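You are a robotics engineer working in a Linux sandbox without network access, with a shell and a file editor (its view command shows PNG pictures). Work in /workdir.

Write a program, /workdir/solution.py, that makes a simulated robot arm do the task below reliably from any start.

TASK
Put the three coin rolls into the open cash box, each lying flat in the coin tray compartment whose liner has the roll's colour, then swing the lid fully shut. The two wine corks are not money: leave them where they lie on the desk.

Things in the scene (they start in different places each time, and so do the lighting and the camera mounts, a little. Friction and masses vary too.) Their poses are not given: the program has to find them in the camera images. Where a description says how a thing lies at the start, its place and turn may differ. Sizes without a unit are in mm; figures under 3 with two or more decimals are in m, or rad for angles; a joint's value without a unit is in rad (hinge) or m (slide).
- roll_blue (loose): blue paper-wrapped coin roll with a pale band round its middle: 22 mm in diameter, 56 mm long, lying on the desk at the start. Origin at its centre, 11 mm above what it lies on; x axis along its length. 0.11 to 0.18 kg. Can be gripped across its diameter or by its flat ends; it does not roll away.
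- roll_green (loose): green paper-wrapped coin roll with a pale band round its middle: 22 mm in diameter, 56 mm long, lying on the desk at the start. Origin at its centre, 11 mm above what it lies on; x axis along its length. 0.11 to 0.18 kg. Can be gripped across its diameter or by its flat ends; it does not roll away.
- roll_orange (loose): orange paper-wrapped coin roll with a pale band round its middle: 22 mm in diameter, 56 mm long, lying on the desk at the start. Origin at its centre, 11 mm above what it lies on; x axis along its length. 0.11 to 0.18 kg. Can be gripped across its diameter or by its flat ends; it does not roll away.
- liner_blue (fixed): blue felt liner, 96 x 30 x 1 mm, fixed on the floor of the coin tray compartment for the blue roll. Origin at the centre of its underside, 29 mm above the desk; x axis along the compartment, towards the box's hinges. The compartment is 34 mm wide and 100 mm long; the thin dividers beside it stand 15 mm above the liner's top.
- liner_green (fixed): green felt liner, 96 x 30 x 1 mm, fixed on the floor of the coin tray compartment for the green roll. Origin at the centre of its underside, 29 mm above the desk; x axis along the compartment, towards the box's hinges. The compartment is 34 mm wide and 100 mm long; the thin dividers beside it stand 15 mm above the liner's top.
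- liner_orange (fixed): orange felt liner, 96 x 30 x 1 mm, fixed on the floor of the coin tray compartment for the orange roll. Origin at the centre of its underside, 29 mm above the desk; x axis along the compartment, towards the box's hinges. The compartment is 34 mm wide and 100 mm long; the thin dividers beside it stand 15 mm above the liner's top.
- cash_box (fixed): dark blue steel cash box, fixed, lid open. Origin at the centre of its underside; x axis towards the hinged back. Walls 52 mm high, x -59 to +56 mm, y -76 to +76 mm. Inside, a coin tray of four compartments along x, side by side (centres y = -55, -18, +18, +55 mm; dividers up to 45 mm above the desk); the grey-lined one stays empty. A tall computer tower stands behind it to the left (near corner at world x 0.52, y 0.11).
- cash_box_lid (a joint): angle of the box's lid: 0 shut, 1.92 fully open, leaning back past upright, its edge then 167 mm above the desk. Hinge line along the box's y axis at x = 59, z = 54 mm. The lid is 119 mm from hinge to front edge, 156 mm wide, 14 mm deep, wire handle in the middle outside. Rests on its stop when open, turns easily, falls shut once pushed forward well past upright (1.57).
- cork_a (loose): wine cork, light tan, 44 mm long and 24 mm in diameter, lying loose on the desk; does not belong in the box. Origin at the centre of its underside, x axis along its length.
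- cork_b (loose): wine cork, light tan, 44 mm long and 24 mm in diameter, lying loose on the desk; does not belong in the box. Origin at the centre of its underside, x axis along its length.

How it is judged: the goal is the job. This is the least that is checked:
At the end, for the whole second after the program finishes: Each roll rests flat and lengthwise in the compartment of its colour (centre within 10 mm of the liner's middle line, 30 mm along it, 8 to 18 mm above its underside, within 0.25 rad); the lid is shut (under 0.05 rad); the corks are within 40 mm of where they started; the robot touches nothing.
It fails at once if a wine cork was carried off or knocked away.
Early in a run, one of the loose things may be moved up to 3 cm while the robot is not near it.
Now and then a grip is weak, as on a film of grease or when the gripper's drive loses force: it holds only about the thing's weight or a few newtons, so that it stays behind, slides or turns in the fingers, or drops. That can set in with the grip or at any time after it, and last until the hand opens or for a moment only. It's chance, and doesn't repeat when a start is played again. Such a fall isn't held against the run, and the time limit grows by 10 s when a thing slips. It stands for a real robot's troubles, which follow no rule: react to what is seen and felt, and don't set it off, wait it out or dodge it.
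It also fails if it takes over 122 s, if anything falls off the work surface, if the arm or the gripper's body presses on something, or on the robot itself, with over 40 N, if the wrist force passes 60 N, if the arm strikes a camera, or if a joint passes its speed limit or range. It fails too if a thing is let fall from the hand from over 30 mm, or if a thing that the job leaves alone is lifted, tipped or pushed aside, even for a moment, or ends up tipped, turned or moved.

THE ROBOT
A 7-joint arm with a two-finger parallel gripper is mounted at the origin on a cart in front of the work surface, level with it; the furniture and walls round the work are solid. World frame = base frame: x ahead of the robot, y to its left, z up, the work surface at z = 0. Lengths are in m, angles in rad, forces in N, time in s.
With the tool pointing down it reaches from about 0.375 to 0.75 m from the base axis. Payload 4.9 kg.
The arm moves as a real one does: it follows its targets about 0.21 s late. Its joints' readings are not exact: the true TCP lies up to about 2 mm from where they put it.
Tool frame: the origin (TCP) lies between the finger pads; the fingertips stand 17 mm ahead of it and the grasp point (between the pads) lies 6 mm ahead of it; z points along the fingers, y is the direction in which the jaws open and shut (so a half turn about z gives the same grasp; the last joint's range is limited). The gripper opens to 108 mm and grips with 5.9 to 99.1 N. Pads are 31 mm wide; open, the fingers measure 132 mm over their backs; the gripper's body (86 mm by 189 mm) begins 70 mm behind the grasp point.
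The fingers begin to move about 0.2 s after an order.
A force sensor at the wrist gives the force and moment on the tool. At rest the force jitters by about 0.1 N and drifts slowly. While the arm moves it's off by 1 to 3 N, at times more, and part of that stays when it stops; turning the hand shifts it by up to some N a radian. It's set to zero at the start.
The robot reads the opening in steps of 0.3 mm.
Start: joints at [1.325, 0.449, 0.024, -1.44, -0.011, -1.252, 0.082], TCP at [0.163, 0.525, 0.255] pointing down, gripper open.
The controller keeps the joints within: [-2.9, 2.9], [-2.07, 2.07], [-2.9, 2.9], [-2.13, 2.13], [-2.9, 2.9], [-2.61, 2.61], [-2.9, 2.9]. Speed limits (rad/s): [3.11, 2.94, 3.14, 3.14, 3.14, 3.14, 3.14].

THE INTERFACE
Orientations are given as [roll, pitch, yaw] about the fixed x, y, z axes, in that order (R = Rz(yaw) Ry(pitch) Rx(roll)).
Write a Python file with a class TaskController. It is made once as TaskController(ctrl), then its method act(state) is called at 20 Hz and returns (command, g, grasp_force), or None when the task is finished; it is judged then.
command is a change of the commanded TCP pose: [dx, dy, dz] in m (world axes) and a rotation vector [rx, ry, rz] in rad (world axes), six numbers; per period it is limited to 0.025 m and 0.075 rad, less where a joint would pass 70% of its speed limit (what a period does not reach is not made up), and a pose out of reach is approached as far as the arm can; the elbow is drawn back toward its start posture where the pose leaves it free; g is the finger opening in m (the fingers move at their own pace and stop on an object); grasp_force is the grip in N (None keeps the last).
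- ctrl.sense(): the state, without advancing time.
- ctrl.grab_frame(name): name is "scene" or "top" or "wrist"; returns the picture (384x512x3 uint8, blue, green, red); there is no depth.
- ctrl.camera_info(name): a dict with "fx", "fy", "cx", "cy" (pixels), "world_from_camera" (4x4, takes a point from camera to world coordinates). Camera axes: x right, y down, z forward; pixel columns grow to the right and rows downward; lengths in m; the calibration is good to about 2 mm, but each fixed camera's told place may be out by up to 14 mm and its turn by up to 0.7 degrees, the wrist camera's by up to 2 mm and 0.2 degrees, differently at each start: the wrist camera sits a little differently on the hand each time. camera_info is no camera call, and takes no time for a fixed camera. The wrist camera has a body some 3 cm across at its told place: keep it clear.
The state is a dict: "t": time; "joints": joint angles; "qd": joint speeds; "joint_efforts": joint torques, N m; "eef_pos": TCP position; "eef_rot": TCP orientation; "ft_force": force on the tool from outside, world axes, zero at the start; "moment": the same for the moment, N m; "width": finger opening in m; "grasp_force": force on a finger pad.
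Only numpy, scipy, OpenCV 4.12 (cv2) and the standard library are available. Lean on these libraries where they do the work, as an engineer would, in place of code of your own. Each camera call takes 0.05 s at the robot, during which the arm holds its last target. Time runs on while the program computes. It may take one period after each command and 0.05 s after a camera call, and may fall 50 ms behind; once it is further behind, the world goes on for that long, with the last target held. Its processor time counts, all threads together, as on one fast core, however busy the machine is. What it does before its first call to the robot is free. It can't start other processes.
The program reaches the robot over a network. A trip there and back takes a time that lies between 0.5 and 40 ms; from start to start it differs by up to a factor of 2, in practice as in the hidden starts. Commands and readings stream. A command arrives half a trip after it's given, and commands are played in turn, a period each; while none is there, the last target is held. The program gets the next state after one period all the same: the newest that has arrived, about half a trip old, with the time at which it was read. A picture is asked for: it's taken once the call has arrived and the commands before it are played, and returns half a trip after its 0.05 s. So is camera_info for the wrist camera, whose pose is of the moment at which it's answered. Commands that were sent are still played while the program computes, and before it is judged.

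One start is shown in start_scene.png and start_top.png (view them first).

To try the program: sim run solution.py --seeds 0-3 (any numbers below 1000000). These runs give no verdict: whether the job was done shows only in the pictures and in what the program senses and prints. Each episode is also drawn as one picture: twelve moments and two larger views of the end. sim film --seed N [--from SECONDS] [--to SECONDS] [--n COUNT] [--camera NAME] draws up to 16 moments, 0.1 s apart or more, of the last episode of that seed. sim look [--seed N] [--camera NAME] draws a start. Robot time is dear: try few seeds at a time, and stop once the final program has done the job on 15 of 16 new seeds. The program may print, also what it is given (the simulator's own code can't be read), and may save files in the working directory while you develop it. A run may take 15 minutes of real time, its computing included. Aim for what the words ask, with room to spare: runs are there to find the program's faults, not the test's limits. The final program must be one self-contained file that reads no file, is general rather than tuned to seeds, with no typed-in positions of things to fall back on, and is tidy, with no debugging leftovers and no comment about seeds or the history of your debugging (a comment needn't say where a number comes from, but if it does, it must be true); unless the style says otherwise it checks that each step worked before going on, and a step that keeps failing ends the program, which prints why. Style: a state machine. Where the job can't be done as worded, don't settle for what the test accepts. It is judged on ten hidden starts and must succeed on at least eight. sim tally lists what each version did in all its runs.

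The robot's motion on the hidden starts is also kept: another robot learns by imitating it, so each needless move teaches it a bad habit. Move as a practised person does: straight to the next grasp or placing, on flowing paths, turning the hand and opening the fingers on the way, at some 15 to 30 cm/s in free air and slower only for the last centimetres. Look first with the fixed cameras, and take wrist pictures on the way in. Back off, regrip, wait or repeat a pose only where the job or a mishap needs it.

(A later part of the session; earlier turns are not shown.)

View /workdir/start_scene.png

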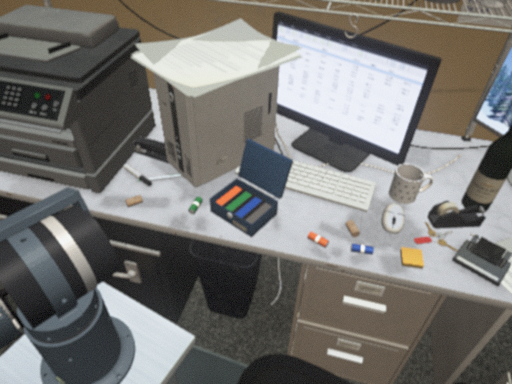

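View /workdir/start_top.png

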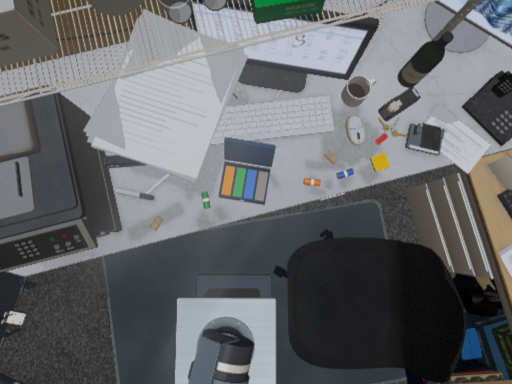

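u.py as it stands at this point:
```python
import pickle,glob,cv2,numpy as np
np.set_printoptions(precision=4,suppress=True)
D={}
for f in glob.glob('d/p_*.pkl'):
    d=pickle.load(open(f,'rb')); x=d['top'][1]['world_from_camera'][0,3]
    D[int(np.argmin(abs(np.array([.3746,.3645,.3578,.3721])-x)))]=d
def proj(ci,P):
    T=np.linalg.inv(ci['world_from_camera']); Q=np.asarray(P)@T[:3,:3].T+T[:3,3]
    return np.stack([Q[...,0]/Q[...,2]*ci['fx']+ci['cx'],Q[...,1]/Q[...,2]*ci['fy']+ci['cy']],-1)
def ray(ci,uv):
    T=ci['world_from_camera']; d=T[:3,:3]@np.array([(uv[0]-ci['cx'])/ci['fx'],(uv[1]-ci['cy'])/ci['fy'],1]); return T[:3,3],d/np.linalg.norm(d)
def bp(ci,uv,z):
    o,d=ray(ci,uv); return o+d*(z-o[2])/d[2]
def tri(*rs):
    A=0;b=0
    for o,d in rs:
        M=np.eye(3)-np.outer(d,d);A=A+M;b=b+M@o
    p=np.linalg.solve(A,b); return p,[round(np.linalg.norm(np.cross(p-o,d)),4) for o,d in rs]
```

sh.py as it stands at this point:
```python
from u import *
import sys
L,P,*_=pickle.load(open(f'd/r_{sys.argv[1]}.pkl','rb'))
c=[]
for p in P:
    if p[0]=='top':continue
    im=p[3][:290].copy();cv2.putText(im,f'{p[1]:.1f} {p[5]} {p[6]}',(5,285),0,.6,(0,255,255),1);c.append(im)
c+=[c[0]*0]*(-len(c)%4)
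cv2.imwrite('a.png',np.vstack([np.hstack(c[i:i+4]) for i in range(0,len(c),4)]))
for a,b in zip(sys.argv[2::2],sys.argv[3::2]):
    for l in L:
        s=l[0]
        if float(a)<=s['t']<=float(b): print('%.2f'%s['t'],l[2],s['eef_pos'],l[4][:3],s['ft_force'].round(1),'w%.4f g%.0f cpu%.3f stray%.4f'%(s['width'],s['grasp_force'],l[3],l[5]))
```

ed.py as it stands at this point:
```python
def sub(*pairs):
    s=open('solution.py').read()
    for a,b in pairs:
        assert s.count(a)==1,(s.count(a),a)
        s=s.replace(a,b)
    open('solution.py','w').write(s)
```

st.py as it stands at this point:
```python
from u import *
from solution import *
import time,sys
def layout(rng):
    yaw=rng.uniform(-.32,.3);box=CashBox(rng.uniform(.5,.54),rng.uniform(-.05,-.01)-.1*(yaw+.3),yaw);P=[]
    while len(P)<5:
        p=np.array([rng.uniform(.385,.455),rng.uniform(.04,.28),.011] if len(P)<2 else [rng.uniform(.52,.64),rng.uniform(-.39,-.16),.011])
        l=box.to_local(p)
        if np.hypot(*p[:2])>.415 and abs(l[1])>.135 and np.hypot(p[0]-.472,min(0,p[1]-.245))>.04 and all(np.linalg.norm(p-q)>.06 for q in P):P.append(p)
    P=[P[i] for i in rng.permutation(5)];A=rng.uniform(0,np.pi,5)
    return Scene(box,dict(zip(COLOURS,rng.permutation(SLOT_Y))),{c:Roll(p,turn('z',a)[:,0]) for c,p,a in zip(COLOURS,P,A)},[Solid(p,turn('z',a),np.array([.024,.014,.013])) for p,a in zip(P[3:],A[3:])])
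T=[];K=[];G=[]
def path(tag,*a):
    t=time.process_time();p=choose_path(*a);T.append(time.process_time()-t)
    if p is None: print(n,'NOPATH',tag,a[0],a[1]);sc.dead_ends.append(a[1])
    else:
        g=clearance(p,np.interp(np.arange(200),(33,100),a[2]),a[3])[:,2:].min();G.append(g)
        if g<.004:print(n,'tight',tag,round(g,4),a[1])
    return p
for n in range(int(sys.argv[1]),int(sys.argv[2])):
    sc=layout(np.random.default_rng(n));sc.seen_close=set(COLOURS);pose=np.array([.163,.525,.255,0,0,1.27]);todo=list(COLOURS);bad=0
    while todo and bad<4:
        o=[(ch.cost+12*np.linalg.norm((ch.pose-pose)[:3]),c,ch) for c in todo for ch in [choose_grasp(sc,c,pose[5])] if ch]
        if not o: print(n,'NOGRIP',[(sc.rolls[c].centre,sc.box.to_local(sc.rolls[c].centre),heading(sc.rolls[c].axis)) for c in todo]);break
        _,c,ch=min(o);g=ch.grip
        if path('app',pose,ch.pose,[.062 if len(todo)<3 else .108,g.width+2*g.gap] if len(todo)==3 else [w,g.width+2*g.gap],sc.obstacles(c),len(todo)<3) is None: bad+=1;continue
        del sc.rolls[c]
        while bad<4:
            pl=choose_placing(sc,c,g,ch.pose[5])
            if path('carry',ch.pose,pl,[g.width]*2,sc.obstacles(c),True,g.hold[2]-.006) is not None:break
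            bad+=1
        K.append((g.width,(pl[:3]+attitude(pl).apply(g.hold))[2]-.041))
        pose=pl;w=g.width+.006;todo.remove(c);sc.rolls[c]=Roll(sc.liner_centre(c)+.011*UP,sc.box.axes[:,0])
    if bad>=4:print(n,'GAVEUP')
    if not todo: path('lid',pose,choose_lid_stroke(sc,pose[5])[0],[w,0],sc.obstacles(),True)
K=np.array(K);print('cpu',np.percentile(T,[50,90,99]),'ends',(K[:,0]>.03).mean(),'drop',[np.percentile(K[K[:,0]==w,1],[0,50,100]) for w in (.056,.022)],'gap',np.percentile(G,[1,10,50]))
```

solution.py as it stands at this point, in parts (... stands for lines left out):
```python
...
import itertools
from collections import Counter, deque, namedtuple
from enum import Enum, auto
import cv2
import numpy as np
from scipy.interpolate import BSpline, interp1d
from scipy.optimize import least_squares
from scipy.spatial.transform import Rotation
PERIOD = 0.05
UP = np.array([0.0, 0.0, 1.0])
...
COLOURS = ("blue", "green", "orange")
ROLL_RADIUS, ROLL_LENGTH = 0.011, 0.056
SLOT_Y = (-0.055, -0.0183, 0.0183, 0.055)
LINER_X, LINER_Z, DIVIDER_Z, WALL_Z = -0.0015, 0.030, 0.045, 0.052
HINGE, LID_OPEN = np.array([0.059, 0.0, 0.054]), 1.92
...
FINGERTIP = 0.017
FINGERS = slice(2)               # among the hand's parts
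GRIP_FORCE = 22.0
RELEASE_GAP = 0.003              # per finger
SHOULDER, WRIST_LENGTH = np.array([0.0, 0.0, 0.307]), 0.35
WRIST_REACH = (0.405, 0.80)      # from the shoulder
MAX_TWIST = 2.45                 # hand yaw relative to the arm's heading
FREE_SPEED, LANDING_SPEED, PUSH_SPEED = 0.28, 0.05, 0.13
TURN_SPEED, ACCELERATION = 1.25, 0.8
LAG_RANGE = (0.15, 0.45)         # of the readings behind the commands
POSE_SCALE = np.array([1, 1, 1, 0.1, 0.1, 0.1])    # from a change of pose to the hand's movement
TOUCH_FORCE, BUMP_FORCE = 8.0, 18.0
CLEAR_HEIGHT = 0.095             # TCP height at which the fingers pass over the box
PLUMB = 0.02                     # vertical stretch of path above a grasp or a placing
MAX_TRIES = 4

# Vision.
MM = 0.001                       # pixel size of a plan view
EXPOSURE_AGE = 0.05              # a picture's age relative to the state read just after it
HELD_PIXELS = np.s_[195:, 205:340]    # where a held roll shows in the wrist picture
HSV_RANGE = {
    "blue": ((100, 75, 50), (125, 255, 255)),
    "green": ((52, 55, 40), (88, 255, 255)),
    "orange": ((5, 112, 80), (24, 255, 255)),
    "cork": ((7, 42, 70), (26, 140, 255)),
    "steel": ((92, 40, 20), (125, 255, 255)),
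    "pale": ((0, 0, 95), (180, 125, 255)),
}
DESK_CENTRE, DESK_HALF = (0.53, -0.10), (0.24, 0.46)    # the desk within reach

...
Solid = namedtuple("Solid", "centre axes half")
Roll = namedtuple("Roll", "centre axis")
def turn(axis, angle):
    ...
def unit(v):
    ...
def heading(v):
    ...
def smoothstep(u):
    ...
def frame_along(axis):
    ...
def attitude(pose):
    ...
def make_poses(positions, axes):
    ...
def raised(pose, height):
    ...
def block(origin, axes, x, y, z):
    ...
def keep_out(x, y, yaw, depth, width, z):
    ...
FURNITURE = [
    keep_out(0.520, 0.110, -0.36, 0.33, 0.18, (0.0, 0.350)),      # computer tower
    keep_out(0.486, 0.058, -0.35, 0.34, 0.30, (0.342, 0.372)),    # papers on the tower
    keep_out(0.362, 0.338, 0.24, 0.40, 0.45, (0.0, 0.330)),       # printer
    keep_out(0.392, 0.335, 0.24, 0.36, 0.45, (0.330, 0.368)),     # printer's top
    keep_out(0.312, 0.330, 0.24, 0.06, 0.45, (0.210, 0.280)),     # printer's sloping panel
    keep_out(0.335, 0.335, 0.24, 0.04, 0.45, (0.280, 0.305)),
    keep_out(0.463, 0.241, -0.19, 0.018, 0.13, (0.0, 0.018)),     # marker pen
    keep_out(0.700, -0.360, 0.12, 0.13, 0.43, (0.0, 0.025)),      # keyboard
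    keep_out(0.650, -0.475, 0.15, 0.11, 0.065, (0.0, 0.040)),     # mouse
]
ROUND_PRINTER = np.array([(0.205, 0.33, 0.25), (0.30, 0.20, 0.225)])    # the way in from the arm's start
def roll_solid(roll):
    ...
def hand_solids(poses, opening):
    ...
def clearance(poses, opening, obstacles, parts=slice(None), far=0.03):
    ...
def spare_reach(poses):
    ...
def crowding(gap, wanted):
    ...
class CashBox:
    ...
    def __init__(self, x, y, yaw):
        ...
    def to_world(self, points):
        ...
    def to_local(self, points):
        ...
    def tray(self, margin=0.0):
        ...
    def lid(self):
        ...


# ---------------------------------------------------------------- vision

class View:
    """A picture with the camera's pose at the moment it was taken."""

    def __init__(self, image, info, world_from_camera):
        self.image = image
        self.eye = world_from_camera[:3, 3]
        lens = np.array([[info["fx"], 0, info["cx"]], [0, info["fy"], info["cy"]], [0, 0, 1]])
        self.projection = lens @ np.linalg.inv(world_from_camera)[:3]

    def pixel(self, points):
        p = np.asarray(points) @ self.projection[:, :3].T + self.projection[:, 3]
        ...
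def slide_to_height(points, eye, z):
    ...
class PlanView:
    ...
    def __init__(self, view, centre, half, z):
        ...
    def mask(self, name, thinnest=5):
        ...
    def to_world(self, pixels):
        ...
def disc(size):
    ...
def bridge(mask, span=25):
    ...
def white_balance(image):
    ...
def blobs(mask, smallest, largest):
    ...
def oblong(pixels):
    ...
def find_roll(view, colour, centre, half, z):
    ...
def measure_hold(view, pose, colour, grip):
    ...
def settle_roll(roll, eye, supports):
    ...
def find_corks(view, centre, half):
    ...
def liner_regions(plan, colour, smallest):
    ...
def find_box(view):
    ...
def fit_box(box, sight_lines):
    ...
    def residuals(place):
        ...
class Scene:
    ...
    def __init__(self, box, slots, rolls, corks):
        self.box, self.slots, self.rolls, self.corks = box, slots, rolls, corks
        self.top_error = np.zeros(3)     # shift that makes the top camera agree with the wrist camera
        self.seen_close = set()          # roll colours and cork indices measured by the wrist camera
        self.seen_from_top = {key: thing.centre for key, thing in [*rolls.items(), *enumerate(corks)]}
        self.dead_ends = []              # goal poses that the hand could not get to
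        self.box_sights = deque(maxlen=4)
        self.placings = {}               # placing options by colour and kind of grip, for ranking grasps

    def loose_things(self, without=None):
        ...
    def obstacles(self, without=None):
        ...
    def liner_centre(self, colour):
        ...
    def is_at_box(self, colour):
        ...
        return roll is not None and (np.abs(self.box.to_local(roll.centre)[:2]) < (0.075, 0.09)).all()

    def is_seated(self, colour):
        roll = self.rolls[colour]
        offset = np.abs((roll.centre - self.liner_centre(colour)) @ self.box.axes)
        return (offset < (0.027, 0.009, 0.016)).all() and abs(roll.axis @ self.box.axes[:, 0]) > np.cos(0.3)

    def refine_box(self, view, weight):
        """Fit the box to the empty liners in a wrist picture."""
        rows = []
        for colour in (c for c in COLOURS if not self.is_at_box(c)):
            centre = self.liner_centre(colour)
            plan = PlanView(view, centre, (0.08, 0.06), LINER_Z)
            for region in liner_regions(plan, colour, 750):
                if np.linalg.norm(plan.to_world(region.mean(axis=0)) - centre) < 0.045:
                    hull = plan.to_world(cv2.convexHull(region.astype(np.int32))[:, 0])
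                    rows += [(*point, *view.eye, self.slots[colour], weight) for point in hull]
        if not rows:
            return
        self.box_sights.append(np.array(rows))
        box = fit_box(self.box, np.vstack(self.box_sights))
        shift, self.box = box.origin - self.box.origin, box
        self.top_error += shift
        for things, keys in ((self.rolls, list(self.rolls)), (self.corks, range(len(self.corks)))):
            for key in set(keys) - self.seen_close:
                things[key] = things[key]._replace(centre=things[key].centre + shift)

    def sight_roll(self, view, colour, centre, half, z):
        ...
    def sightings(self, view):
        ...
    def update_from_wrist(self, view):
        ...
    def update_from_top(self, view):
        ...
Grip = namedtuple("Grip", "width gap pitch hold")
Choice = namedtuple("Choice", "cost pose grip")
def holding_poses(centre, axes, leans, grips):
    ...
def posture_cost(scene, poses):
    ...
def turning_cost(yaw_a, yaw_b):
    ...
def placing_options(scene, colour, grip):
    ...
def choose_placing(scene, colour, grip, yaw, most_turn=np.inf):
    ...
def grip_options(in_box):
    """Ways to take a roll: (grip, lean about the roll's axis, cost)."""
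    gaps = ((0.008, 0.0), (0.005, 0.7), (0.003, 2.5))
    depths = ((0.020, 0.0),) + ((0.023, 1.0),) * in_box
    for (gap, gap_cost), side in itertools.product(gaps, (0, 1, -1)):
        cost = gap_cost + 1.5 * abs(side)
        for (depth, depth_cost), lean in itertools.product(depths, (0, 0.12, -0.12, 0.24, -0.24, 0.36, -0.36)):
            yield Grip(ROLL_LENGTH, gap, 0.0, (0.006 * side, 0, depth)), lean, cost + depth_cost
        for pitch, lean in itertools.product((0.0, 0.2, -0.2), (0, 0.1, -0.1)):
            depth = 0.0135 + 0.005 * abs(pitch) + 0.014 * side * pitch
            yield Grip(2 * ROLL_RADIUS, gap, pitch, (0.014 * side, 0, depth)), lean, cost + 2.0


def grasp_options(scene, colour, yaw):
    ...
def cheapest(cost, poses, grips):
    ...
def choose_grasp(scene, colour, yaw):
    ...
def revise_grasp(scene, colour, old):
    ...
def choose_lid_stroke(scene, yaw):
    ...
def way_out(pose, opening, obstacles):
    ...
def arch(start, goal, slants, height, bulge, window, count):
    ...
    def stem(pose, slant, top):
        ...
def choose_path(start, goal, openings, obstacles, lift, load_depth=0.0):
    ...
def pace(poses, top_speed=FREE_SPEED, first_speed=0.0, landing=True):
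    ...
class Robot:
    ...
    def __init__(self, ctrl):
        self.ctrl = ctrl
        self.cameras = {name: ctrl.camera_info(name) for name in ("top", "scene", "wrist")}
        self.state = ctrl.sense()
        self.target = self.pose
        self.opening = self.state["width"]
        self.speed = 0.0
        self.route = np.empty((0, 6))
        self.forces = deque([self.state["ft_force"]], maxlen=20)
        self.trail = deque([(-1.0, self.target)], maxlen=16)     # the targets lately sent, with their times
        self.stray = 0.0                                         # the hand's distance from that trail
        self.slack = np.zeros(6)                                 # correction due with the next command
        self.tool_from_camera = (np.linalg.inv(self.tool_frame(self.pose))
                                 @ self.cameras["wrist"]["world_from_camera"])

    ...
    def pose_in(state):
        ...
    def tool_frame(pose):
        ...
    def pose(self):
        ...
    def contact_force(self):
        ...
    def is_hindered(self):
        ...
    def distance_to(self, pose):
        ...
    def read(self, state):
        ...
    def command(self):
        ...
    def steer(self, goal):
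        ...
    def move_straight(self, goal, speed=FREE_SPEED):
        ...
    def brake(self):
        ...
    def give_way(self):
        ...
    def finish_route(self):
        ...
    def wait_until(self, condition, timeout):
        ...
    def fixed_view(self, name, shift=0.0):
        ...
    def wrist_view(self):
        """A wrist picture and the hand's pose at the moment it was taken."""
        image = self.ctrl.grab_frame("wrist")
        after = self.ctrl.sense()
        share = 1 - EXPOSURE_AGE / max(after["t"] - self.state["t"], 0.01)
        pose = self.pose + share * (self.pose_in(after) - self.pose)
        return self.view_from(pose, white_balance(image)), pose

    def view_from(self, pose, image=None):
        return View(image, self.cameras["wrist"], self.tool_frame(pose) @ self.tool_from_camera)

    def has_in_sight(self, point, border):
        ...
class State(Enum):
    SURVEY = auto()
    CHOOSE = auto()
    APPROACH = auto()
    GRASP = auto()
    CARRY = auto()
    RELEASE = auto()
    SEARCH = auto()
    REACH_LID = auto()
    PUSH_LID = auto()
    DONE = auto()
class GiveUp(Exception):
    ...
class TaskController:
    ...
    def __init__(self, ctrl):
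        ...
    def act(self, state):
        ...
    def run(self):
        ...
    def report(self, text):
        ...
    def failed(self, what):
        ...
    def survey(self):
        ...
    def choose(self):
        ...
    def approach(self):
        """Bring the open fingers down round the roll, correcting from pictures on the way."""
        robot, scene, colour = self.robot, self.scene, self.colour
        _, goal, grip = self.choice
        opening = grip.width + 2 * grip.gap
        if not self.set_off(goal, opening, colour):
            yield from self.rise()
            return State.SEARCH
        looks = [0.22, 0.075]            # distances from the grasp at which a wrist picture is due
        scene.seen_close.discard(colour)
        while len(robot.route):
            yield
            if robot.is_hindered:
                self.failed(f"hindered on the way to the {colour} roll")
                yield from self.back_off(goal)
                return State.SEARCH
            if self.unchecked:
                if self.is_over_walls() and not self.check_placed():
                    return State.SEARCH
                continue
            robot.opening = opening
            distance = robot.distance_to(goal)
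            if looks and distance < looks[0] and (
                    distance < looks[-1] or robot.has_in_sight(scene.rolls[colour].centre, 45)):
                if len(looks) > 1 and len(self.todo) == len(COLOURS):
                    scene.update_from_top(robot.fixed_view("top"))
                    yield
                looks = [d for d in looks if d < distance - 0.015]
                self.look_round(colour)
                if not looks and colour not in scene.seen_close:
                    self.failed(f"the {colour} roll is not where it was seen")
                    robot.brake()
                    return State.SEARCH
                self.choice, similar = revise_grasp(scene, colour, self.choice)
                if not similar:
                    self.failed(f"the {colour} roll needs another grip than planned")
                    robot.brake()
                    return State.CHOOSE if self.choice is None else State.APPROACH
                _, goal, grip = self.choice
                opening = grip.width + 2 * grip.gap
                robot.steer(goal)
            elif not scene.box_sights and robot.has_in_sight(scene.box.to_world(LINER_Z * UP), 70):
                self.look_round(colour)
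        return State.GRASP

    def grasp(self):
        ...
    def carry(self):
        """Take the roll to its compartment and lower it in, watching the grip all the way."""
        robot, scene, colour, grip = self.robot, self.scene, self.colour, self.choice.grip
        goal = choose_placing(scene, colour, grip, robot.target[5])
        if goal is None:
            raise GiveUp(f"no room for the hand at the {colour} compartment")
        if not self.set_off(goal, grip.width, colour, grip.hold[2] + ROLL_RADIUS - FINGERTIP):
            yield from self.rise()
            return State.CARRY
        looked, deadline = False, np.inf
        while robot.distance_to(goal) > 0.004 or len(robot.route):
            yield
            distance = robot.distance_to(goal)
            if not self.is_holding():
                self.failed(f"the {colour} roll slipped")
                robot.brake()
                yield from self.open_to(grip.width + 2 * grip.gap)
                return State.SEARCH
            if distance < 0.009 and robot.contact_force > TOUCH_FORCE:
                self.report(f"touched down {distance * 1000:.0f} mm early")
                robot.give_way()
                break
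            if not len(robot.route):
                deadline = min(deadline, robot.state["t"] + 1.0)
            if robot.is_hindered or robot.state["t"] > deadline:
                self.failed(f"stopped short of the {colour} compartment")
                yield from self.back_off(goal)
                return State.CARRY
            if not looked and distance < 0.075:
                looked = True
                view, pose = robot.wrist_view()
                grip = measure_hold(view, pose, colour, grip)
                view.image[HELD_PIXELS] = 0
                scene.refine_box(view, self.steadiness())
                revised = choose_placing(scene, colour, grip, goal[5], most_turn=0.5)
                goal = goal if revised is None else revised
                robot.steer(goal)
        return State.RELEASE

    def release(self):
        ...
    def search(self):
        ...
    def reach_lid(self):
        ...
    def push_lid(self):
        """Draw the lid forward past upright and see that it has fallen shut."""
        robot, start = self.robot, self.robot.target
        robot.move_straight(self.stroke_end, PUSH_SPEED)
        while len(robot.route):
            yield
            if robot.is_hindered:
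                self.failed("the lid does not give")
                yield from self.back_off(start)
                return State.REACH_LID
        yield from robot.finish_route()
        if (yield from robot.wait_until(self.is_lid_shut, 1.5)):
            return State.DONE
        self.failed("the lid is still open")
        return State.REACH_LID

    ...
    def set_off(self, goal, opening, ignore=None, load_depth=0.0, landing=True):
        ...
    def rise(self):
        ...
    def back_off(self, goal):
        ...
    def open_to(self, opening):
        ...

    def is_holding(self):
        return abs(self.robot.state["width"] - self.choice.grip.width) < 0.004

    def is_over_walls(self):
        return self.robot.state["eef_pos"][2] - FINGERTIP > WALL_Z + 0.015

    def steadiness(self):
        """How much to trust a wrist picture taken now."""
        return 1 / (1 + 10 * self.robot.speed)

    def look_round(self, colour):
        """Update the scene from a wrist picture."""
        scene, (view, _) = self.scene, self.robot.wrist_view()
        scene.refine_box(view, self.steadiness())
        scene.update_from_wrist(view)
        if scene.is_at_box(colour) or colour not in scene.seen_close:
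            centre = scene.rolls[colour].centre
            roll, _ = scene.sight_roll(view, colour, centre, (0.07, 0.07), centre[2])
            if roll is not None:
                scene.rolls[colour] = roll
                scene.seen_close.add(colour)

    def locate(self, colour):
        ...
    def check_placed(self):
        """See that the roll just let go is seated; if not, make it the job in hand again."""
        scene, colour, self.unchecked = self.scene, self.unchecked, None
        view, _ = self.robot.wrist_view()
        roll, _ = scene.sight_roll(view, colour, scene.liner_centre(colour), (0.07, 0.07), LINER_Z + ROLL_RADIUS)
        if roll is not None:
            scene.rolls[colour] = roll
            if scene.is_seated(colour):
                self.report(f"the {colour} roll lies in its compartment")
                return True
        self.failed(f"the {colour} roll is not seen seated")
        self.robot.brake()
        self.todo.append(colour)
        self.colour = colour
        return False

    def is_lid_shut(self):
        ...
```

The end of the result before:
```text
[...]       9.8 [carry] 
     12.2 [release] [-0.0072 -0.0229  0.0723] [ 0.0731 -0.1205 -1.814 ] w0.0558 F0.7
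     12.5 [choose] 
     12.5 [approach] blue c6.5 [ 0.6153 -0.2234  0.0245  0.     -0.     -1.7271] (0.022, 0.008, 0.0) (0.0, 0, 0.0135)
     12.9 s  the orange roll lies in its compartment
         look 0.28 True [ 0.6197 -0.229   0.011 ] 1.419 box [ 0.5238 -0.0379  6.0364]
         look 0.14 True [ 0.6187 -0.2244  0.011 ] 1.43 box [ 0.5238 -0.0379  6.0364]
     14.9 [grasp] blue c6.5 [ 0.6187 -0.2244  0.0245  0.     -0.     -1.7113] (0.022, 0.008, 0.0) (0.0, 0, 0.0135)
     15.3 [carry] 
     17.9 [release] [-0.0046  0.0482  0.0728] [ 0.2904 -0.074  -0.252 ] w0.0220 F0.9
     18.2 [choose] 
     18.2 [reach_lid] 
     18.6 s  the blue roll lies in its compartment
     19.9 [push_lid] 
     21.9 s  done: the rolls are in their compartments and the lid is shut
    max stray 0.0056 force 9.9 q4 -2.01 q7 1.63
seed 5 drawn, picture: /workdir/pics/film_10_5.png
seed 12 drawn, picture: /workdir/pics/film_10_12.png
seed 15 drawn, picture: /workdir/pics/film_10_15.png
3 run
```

```bash
cd /workdir; cat > tm.py <<'E'
from u import *
from solution import *
import sys
for n in sys.argv[1:]:
    L,P,C,TC,(place,slots)=pickle.load(open(f'd/r_{n}.pkl','rb'))
    ts=np.array([l[0]['t'] for l in L]);ps=np.array([Robot.pose_in(l[0]) for l in L]);ts,i=np.unique(ts,return_index=True);f=interp1d(ts,ps[i],axis=0,kind='cubic')
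    W=[p for p in P if p[0]=='wrist'];print(n,[round(p[2]-p[1],3) for p in W])
    for age in (None,.03,.05,.06,.07,.08,.09,.1,.12):
        R={c:[] for c in COLOURS}
        for p in W:
            v=View(p[3],C['wrist'],Robot.tool_frame(p[4] if age is None else f(p[2]-age))@TC)
            for c in COLOURS:
                r,w=find_roll(v,c,p[4][:2],(.2,.2),.011)
                if w and abs(CashBox(*place).to_local(r.centre)[1])>.1:R[c].append([*r.centre[:2]*1000,heading(r.axis)%np.pi*100])
        print(age,[(len(r),np.std(r,0).round(1).tolist()) for r in R.values() if r])
E
python3 tm.py 81925 55660 52951 23657; python3 sh.py 23657; grep -c '^$' solution.py; grep -E '^(def|class) ' solution.py | sort | uniq -d
```

View /workdir/a.png

```text
81925 [0.058, 0.067, 0.058, 0.058, 0.067, 0.067, 0.058, 0.058, 0.067, 0.058, 0.058]
None [(2, [0.2, 0.5, 0.1]), (2, [0.0, 0.6, 0.1]), (1, [0.0, 0.0, 0.0])]
0.03 [(2, [1.0, 1.7, 0.5]), (2, [1.6, 2.8, 0.1]), (1, [0.0, 0.0, 0.0])]
0.05 [(2, [0.1, 0.6, 0.0]), (2, [0.1, 0.8, 0.2]), (1, [0.0, 0.0, 0.0])]
0.06 [(2, [0.7, 0.0, 0.1]), (2, [0.7, 0.3, 0.2]), (1, [0.0, 0.0, 0.0])]
0.07 [(2, [1.3, 0.6, 0.2]), (2, [1.5, 1.4, 0.1]), (1, [0.0, 0.0, 0.0])]
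0.08 [(2, [2.0, 1.1, 0.4]), (2, [2.4, 2.6, 0.1]), (1, [0.0, 0.0, 0.0])]
0.09 [(2, [2.7, 1.8, 0.4]), (2, [3.2, 3.7, 0.1]), (1, [0.0, 0.0, 0.0])]
0.1 [(2, [3.3, 2.3, 0.6]), (2, [4.0, 4.9, 0.1]), (1, [0.0, 0.0, 0.0])]
0.12 [(2, [4.7, 3.5, 0.7]), (2, [5.8, 7.4, 0.0]), (1, [0.0, 0.0, 0.0])]
55660 [0.067, 0.058, 0.067, 0.067, 0.058, 0.058, 0.058, 0.067, 0.058, 0.058, 0.058, 0.067]
None [(1, [0.0, 0.0, 0.0]), (3, [0.1, 0.3, 0.2]), (2, [0.2, 0.1, 0.2])]
0.03 [(1, [0.0, 0.0, 0.0]), (3, [1.6, 2.3, 1.0]), (2, [0.8, 2.4, 0.9])]
0.05 [(1, [0.0, 0.0, 0.0]), (3, [0.1, 0.2, 0.2]), (2, [0.2, 0.1, 0.2])]
0.06 [(1, [0.0, 0.0, 0.0]), (3, [0.7, 0.8, 0.7]), (2, [0.6, 1.2, 0.5])]
0.07 [(1, [0.0, 0.0, 0.0]), (3, [1.5, 1.8, 0.9]), (2, [1.2, 2.4, 1.1])]
0.08 [(1, [0.0, 0.0, 0.0]), (3, [2.3, 2.8, 1.6]), (2, [1.8, 3.5, 1.3])]
0.09 [(1, [0.0, 0.0, 0.0]), (3, [3.1, 3.8, 2.2]), (2, [2.4, 4.7, 2.0])]
0.1 [(1, [0.0, 0.0, 0.0]), (3, [4.0, 4.8, 2.6]), (2, [3.0, 5.8, 2.8])]
0.12 [(1, [0.0, 0.0, 0.0]), (3, [5.7, 6.7, 3.8]), (2, [4.2, 8.0, 3.9])]
52951 [0.058, 0.05, 0.058, 0.058, 0.05, 0.058, 0.05, 0.05, 0.05, 0.058, 0.05, 0.05]
None [(2, [0.1, 0.4, 0.0]), (2, [0.7, 0.9, 0.2]), (1, [0.0, 0.0, 0.0])]
0.03 [(2, [0.1, 0.5, 0.1]), (2, [2.7, 2.6, 0.5]), (2, [0.8, 2.4, 0.5])]
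0.05 [(2, [0.2, 0.4, 0.0]), (2, [0.8, 0.9, 0.5]), (1, [0.0, 0.0, 0.0])]
0.06 [(2, [0.1, 0.8, 0.0]), (2, [0.2, 0.0, 0.1]), (1, [0.0, 0.0, 0.0])]
0.07 [(2, [0.1, 1.3, 0.2]), (2, [1.2, 0.8, 0.1]), (2, [0.5, 1.1, 0.9])]
0.08 [(2, [0.0, 1.7, 0.5]), (2, [2.2, 1.7, 0.1]), (2, [0.9, 2.0, 1.5])]
0.09 [(2, [0.0, 2.0, 0.5]), (2, [3.2, 2.5, 0.2]), (2, [1.2, 2.8, 1.6])]
0.1 [(2, [0.0, 2.4, 0.4]), (2, [4.2, 3.3, 0.3]), (2, [1.5, 3.5, 1.9])]
0.12 [(2, [0.0, 3.0, 0.4]), (2, [6.2, 4.9, 0.8]), (2, [2.2, 4.9, 2.2])]
23657 [0.067, 0.058, 0.058, 0.058, 0.058, 0.067, 0.058, 0.067, 0.058, 0.058, 0.067, 0.058]
None [(4, [1.8, 2.4, 0.7]), (2, [0.5, 1.6, 1.1]), (2, [2.4, 1.0, 0.2])]
0.03 [(4, [1.6, 5.6, 1.7]), (2, [0.7, 1.4, 1.3]), (2, [3.6, 2.1, 0.4])]
0.05 [(4, [1.7, 2.4, 0.7]), (2, [0.5, 1.6, 1.2]), (2, [2.5, 1.0, 0.4])]
0.06 [(4, [1.9, 1.9, 0.4]), (1, [0.0, 0.0, 0.0]), (2, [1.8, 0.4, 0.6])]
0.07 [(4, [2.0, 2.7, 0.7]), (1, [0.0, 0.0, 0.0]), (2, [1.3, 0.1, 0.8])]
0.08 [(4, [2.3, 4.2, 1.1]), (2, [0.2, 1.7, 1.0]), (2, [0.7, 0.6, 0.8])]
0.09 [(4, [2.5, 5.8, 1.6]), (1, [0.0, 0.0, 0.0]), (2, [0.1, 1.2, 0.7])]
0.1 [(4, [2.8, 7.6, 2.2]), (1, [0.0, 0.0, 0.0]), (2, [0.5, 1.7, 0.7])]
0.12 [(4, [3.3, 11.0, 3.1]), (2, [0.3, 1.8, 0.9]), (2, [1.6, 2.7, 0.6])]
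197
```

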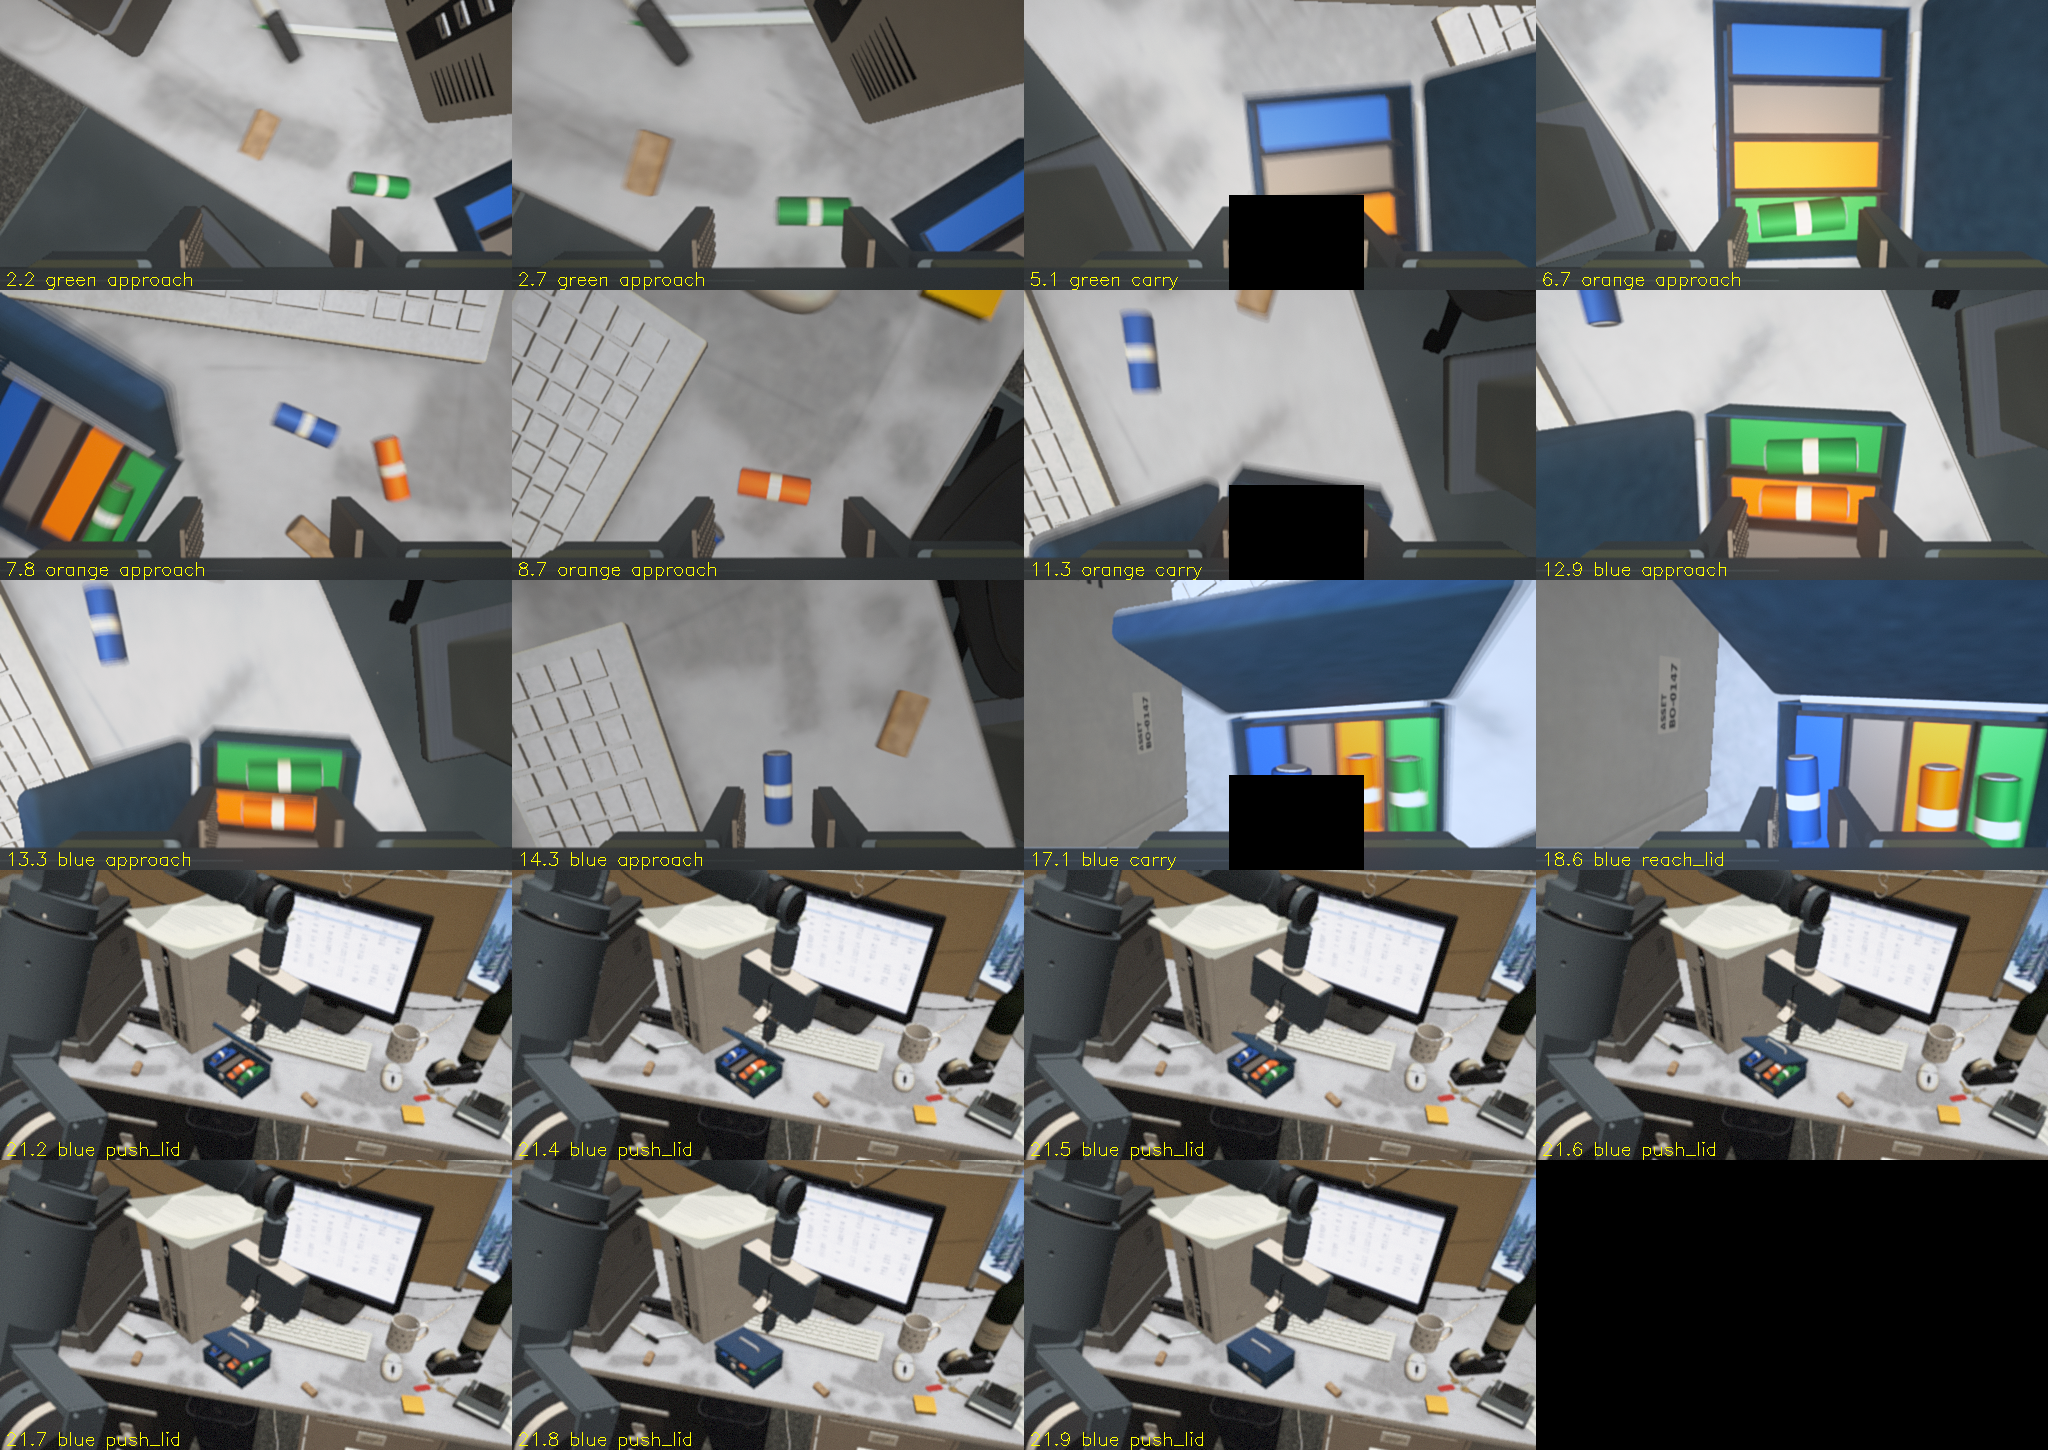

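```bash
cd /workdir; python3 - <<'E'
from ed import sub
sub(("((5, 112, 80), (24,","((5, 112, 80), (31,"),("EXPOSURE_AGE = 0.05 ","EXPOSURE_AGE = 0.055"),
("itertools.product((0.0, 0.2, -0.2), (0, 0.1, -0.1))","itertools.product((0.0, 0.12, 0.24), (0, 0.1, -0.1))"),
("0.0135 + 0.005 * abs(pitch) + 0.014 * side * pitch","0.0135 + (0.005 + 0.014 * side) * pitch"),
('''    def steadiness(self):
        """How much to trust a wrist picture taken now."""
        return 1 / (1 + 10 * self.robot.speed)

''',''),
('''        pose = self.pose + share * (self.pose_in(after) - self.pose)
        return self.view_from(pose, white_balance(image)), pose

    def view_from(self, pose, image=None):
        return View(image, self.cameras["wrist"], self.tool_frame(pose) @ self.tool_from_camera)
''','''        pose = self.pose_in(after) - EXPOSURE_AGE * velocity
        sweep = np.linalg.norm(velocity * [1, 1, 0.2, 0.1, 0.1, 0.12])
        return self.view_from(pose, white_balance(image), 1 / (1 + 20 * sweep)), pose

    def view_from(self, pose, image=None, sharpness=1.0):
        return View(image, self.cameras["wrist"], self.tool_frame(pose) @ self.tool_from_camera, sharpness)
'''),
('''share = 1 - EXPOSURE_AGE / max(after["t"] - self.state["t"], 0.01)''','''velocity = (self.pose_in(after) - self.pose) / max(after["t"] - self.state["t"], 0.01)'''),
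('''info, world_from_camera):
        self.image = image
''','''info, world_from_camera, sharpness=1.0):
        self.image, self.sharpness = image, sharpness
'''),
("def refine_box(self, view, weight):","def refine_box(self, view):"),("self.slots[colour], weight) for point in hull]\n","self.slots[colour], view.sharpness) for point in hull]\n                    self.box_known |= len(region) > 2300\n"),
("        self.box_sights = deque(maxlen=4)\n","        self.box_sights = deque(maxlen=5)\n        self.box_known = False           # whether the wrist camera has seen a whole liner\n"),
("                scene.refine_box(view, self.steadiness())","                scene.refine_box(view)"),("        scene.refine_box(view, self.steadiness())","        scene.refine_box(view)"),
("        view, _ = self.robot.wrist_view()\n        roll, _ = scene.sight_roll(view, colour, scene.liner","        view, _ = self.robot.wrist_view()\n        scene.refine_box(view)\n        roll, _ = scene.sight_roll(view, colour, scene.liner"),
('''            elif not scene.box_sights and robot.has_in_sight(scene.box.to_world(LINER_Z * UP), 70):
''','''            elif self.is_box_look_due():
'''),
('''            if not looked and distance < 0.075:
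                looked = True
''','''            if not looked and (distance < 0.06 or self.is_box_look_due()):
                looked = distance < 0.07
'''),
("    def look_round(",'''    def is_box_look_due(self):
        """Whether to take a passing picture of a box that the wrist camera has yet to measure."""
        robot, scene = self.robot, self.scene
        return (not scene.box_known and robot.state["t"] > robot.last_look + 0.6
                and robot.has_in_sight(scene.box.to_world(LINER_Z * UP), 70))

    def look_round('''),
("        after = self.ctrl.sense()\n","        after = self.ctrl.sense()\n        self.last_look = after[\"t\"]\n"),
("        self.speed = 0.0\n","        self.speed = 0.0\n        self.last_look = 0.0\n"),
('''        if (yield from robot.wait_until(self.is_lid_shut, 1.5)):
            return State.DONE
''','''        was_shut = False
        for _ in range(8):
            yield from [None] * 4
            shut = self.is_lid_shut()
            if shut and was_shut:        # twice, so that the lid has come to rest
                return State.DONE
            was_shut = shut
'''),
)
s=open('st.py').read().replace("g=clearance(p,np.interp(np.arange(200),(33,100),a[2]),a[3])[:,2:].min()","op=np.interp(np.arange(200),(33,100),a[2]);g=clearance(p,op,a[3])[:,2:].min()").replace("round(g,4),a[1])","round(g,4),a[0],a[1],[int(x) for x in np.unravel_index(np.argmin([clearance(p,op,[o])[:,2:] for o in a[3]]),(len(a[3]),200,6))])");open('st.py','w').write(s)
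E
export OMP_NUM_THREADS=1; for i in 0 1 2 3; do python3 st.py $((i*50)) $((i*50+50)) > d/st$i.txt 2>&1 & done; wait; cat d/st?.txt; python3 sh.py 55660
```

View /workdir/a.png

```text
2 tight lid 0.003 [ 0.513   0.0193  0.0698  0.0833 -0.1142  1.418 ] [ 0.6416 -0.1075  0.1648  0.1481 -0.0236  1.413 ] [1, 48, 3]
12 tight lid 0.0024 [ 0.5411 -0.006   0.0762  0.1973 -0.0327 -0.1645] [ 0.667  -0.1327  0.1648  0.148  -0.0246 -0.1645] [1, 36, 1]
16 tight app 0.0023 [ 0.5087 -0.0291  0.0698  0.1033 -0.0965 -1.5343] [ 0.3852  0.2497  0.0244  0.0191 -0.0982 -1.3789] [1, 71, 1]
19 tight carry 0.0032 [ 0.4306  0.228   0.0304 -0.0287 -0.2383 -0.1198] [ 0.5269 -0.1151  0.0679 -0.0059 -0.0998 -1.6302] [0, 77, 1]
28 tight lid 0.0028 [ 0.518  -0.0202  0.073   0.0248 -0.1174  0.2081] [ 0.6842 -0.097   0.1642  0.2935  0.062  -1.3627] [1, 42, 1]
34 tight lid 0.0036 [ 0.5427  0.01    0.0724  0.1475 -0.1939  1.2674] [ 0.6517 -0.1316  0.165  -0.     -0.      1.2533] [1, 43, 3]
46 tight app 0.0022 [ 0.5007 -0.1127  0.0679  0.0239 -0.0971 -1.3293] [0.4182 0.2681 0.0253 0.2002 0.1653 2.6602] [2, 199, 1]
46 tight carry 0.0022 [0.4182 0.2681 0.0253 0.2002 0.1653 2.6602] [ 0.4963 -0.0409  0.0743  0.0574 -0.233   0.2415] [2, 0, 1]
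47 tight lid 0.0032 [ 0.5179 -0.0241  0.0715  0.     -0.      0.1399] [ 0.6767 -0.1123  0.1642  0.2971  0.0418  0.1399] [1, 43, 1]
49 tight lid 0.0018 [ 0.5374 -0.0061  0.0762  0.1991 -0.019  -0.095 ] [ 0.6579 -0.1224  0.1648  0.1493 -0.0142 -0.095 ] [1, 30, 1]
cpu [0.0166 0.1199 0.3378] ends 0.7333333333333333 drop [array([0.006, 0.009, 0.012]), array([0.011, 0.016, 0.024])] gap [0.0024 0.0063 0.0074]
61 NOGRIP [(array([ 0.6364, -0.1925,  0.011 ]), array([ 0.1181, -0.1383,  0.011 ]), np.float64(2.9807040790508936))]
69 tight lid 0.0037 [0.5141 0.0002 0.0762 0.1998 0.008  0.0398] [ 0.6633 -0.1032  0.1633  0.4496  0.0179  0.0398] [1, 33, 1]
71 tight lid 0.0025 [ 0.5224  0.0177  0.0698  0.0827 -0.1146  1.4129] [ 0.6504 -0.1098  0.1648  0.148  -0.0243  1.4079] [1, 48, 3]
91 NOPATH app [ 0.5262 -0.0479  0.0676  0.1787 -0.1656 -1.7012] [ 0.6272 -0.1882  0.0297  0.0902  0.3485 -0.2531]
Traceback (most recent call last):
  File "/workdir/st.py", line 30, in <module>
    if path('carry',ch.pose,pl,[g.width]*2,sc.obstacles(c),True,g.hold[2]-.006) is not None:break
       ~~~~^^^^^^^^^^^^^^^^^^^^^^^^^^^^^^^^^^^^^^^^^^^^^^^^^^^^^^^^^^^^^^^^^^^^
  File "/workdir/st.py", line 14, in path
    t=time.process_time();p=choose_path(*a);T.append(time.process_time()-t)
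                            ~~~~~~~~~~~^^^^
  File "/workdir/solution.py", line 692, in choose_path
    slants = way_out(start, openings[0], obstacles) if lift else None, way_out(goal, openings[1], obstacles)
                                                                       ~~~~~~~^^^^^^^^^^^^^^^^^^^^^^^^^^^^^^
  File "/workdir/solution.py", line 654, in way_out
    poses[..., :3] += PLUMB * UP + slants[:, None] * np.linspace(0.025, 0.10, 4)[:, None]
ValueError: non-broadcastable output operand with shape (17,4,1) doesn't match the broadcast shape (17,4,3)
107 tight lid 0.0021 [ 0.5081 -0.0163  0.073   0.0098 -0.1196  0.0821] [ 0.6633 -0.1135  0.1642  0.299   0.0246  0.0821] [1, 37, 1]
109 tight lid 0.0036 [ 0.5278 -0.002   0.0672  0.2     0.0034  0.0171] [ 0.6746 -0.1063  0.1642  0.3     0.0051  0.0171] [1, 38, 1]
112 tight app 0.0037 [ 0.5136 -0.0744  0.0678  0.0727 -0.1212  1.328 ] [ 0.4157  0.2287  0.029   0.2218 -0.0916  1.1793] [1, 96, 1]
116 tight app 0.0033 [ 0.5317 -0.003   0.0698  0.0768 -0.1186 -1.7789] [ 0.4494  0.1615  0.0249  0.0232 -0.1543 -0.5483] [1, 98, 1]
Traceback (most recent call last):
  File "/workdir/st.py", line 30, in <module>
    if path('carry',ch.pose,pl,[g.width]*2,sc.obstacles(c),True,g.hold[2]-.006) is not None:break
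       ~~~~^^^^^^^^^^^^^^^^^^^^^^^^^^^^^^^^^^^^^^^^^^^^^^^^^^^^^^^^^^^^^^^^^^^^
  File "/workdir/st.py", line 14, in path
    t=time.process_time();p=choose_path(*a);T.append(time.process_time()-t)
                            ~~~~~~~~~~~^^^^
  File "/workdir/solution.py", line 692, in choose_path
    slants = way_out(start, openings[0], obstacles) if lift else None, way_out(goal, openings[1], obstacles)
                                                                       ~~~~~~~^^^^^^^^^^^^^^^^^^^^^^^^^^^^^^
  File "/workdir/solution.py", line 654, in way_out
    poses[..., :3] += PLUMB * UP + slants[:, None] * np.linspace(0.025, 0.10, 4)[:, None]
ValueError: non-broadcastable output operand with shape (17,4,1) doesn't match the broadcast shape (17,4,3)
156 tight lid 0.0035 [ 0.4918  0.0018  0.0709  0.0689 -0.14   -0.24  ] [ 0.6243 -0.1358  0.165  -0.      0.     -0.234 ] [1, 38, 1]
188 NOPATH lid [ 0.5338  0.0284  0.0724  0.1583 -0.1851  1.3245] [ 0.65   -0.1092  0.1648  0.1449 -0.0386  1.3104]
196 tight app 0.003 [ 0.5057 -0.0573  0.0679  0.0225 -0.0974 -1.3439] [ 0.61   -0.2121  0.0276  0.1669  0.319  -0.4822] [17, 180, 1]
196 tight carry 0.0038 [ 0.61   -0.2121  0.0276  0.1669  0.319  -0.4822] [ 0.5153 -0.0989  0.0679  0.0225 -0.0974 -1.3439] [17, 26, 1]
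cpu [0.0156 0.1086 0.3503] ends 0.7666666666666667 drop [array([0.006, 0.009, 0.014]), array([0.012, 0.016, 0.024])] gap [0.0043 0.0063 0.0074]
```

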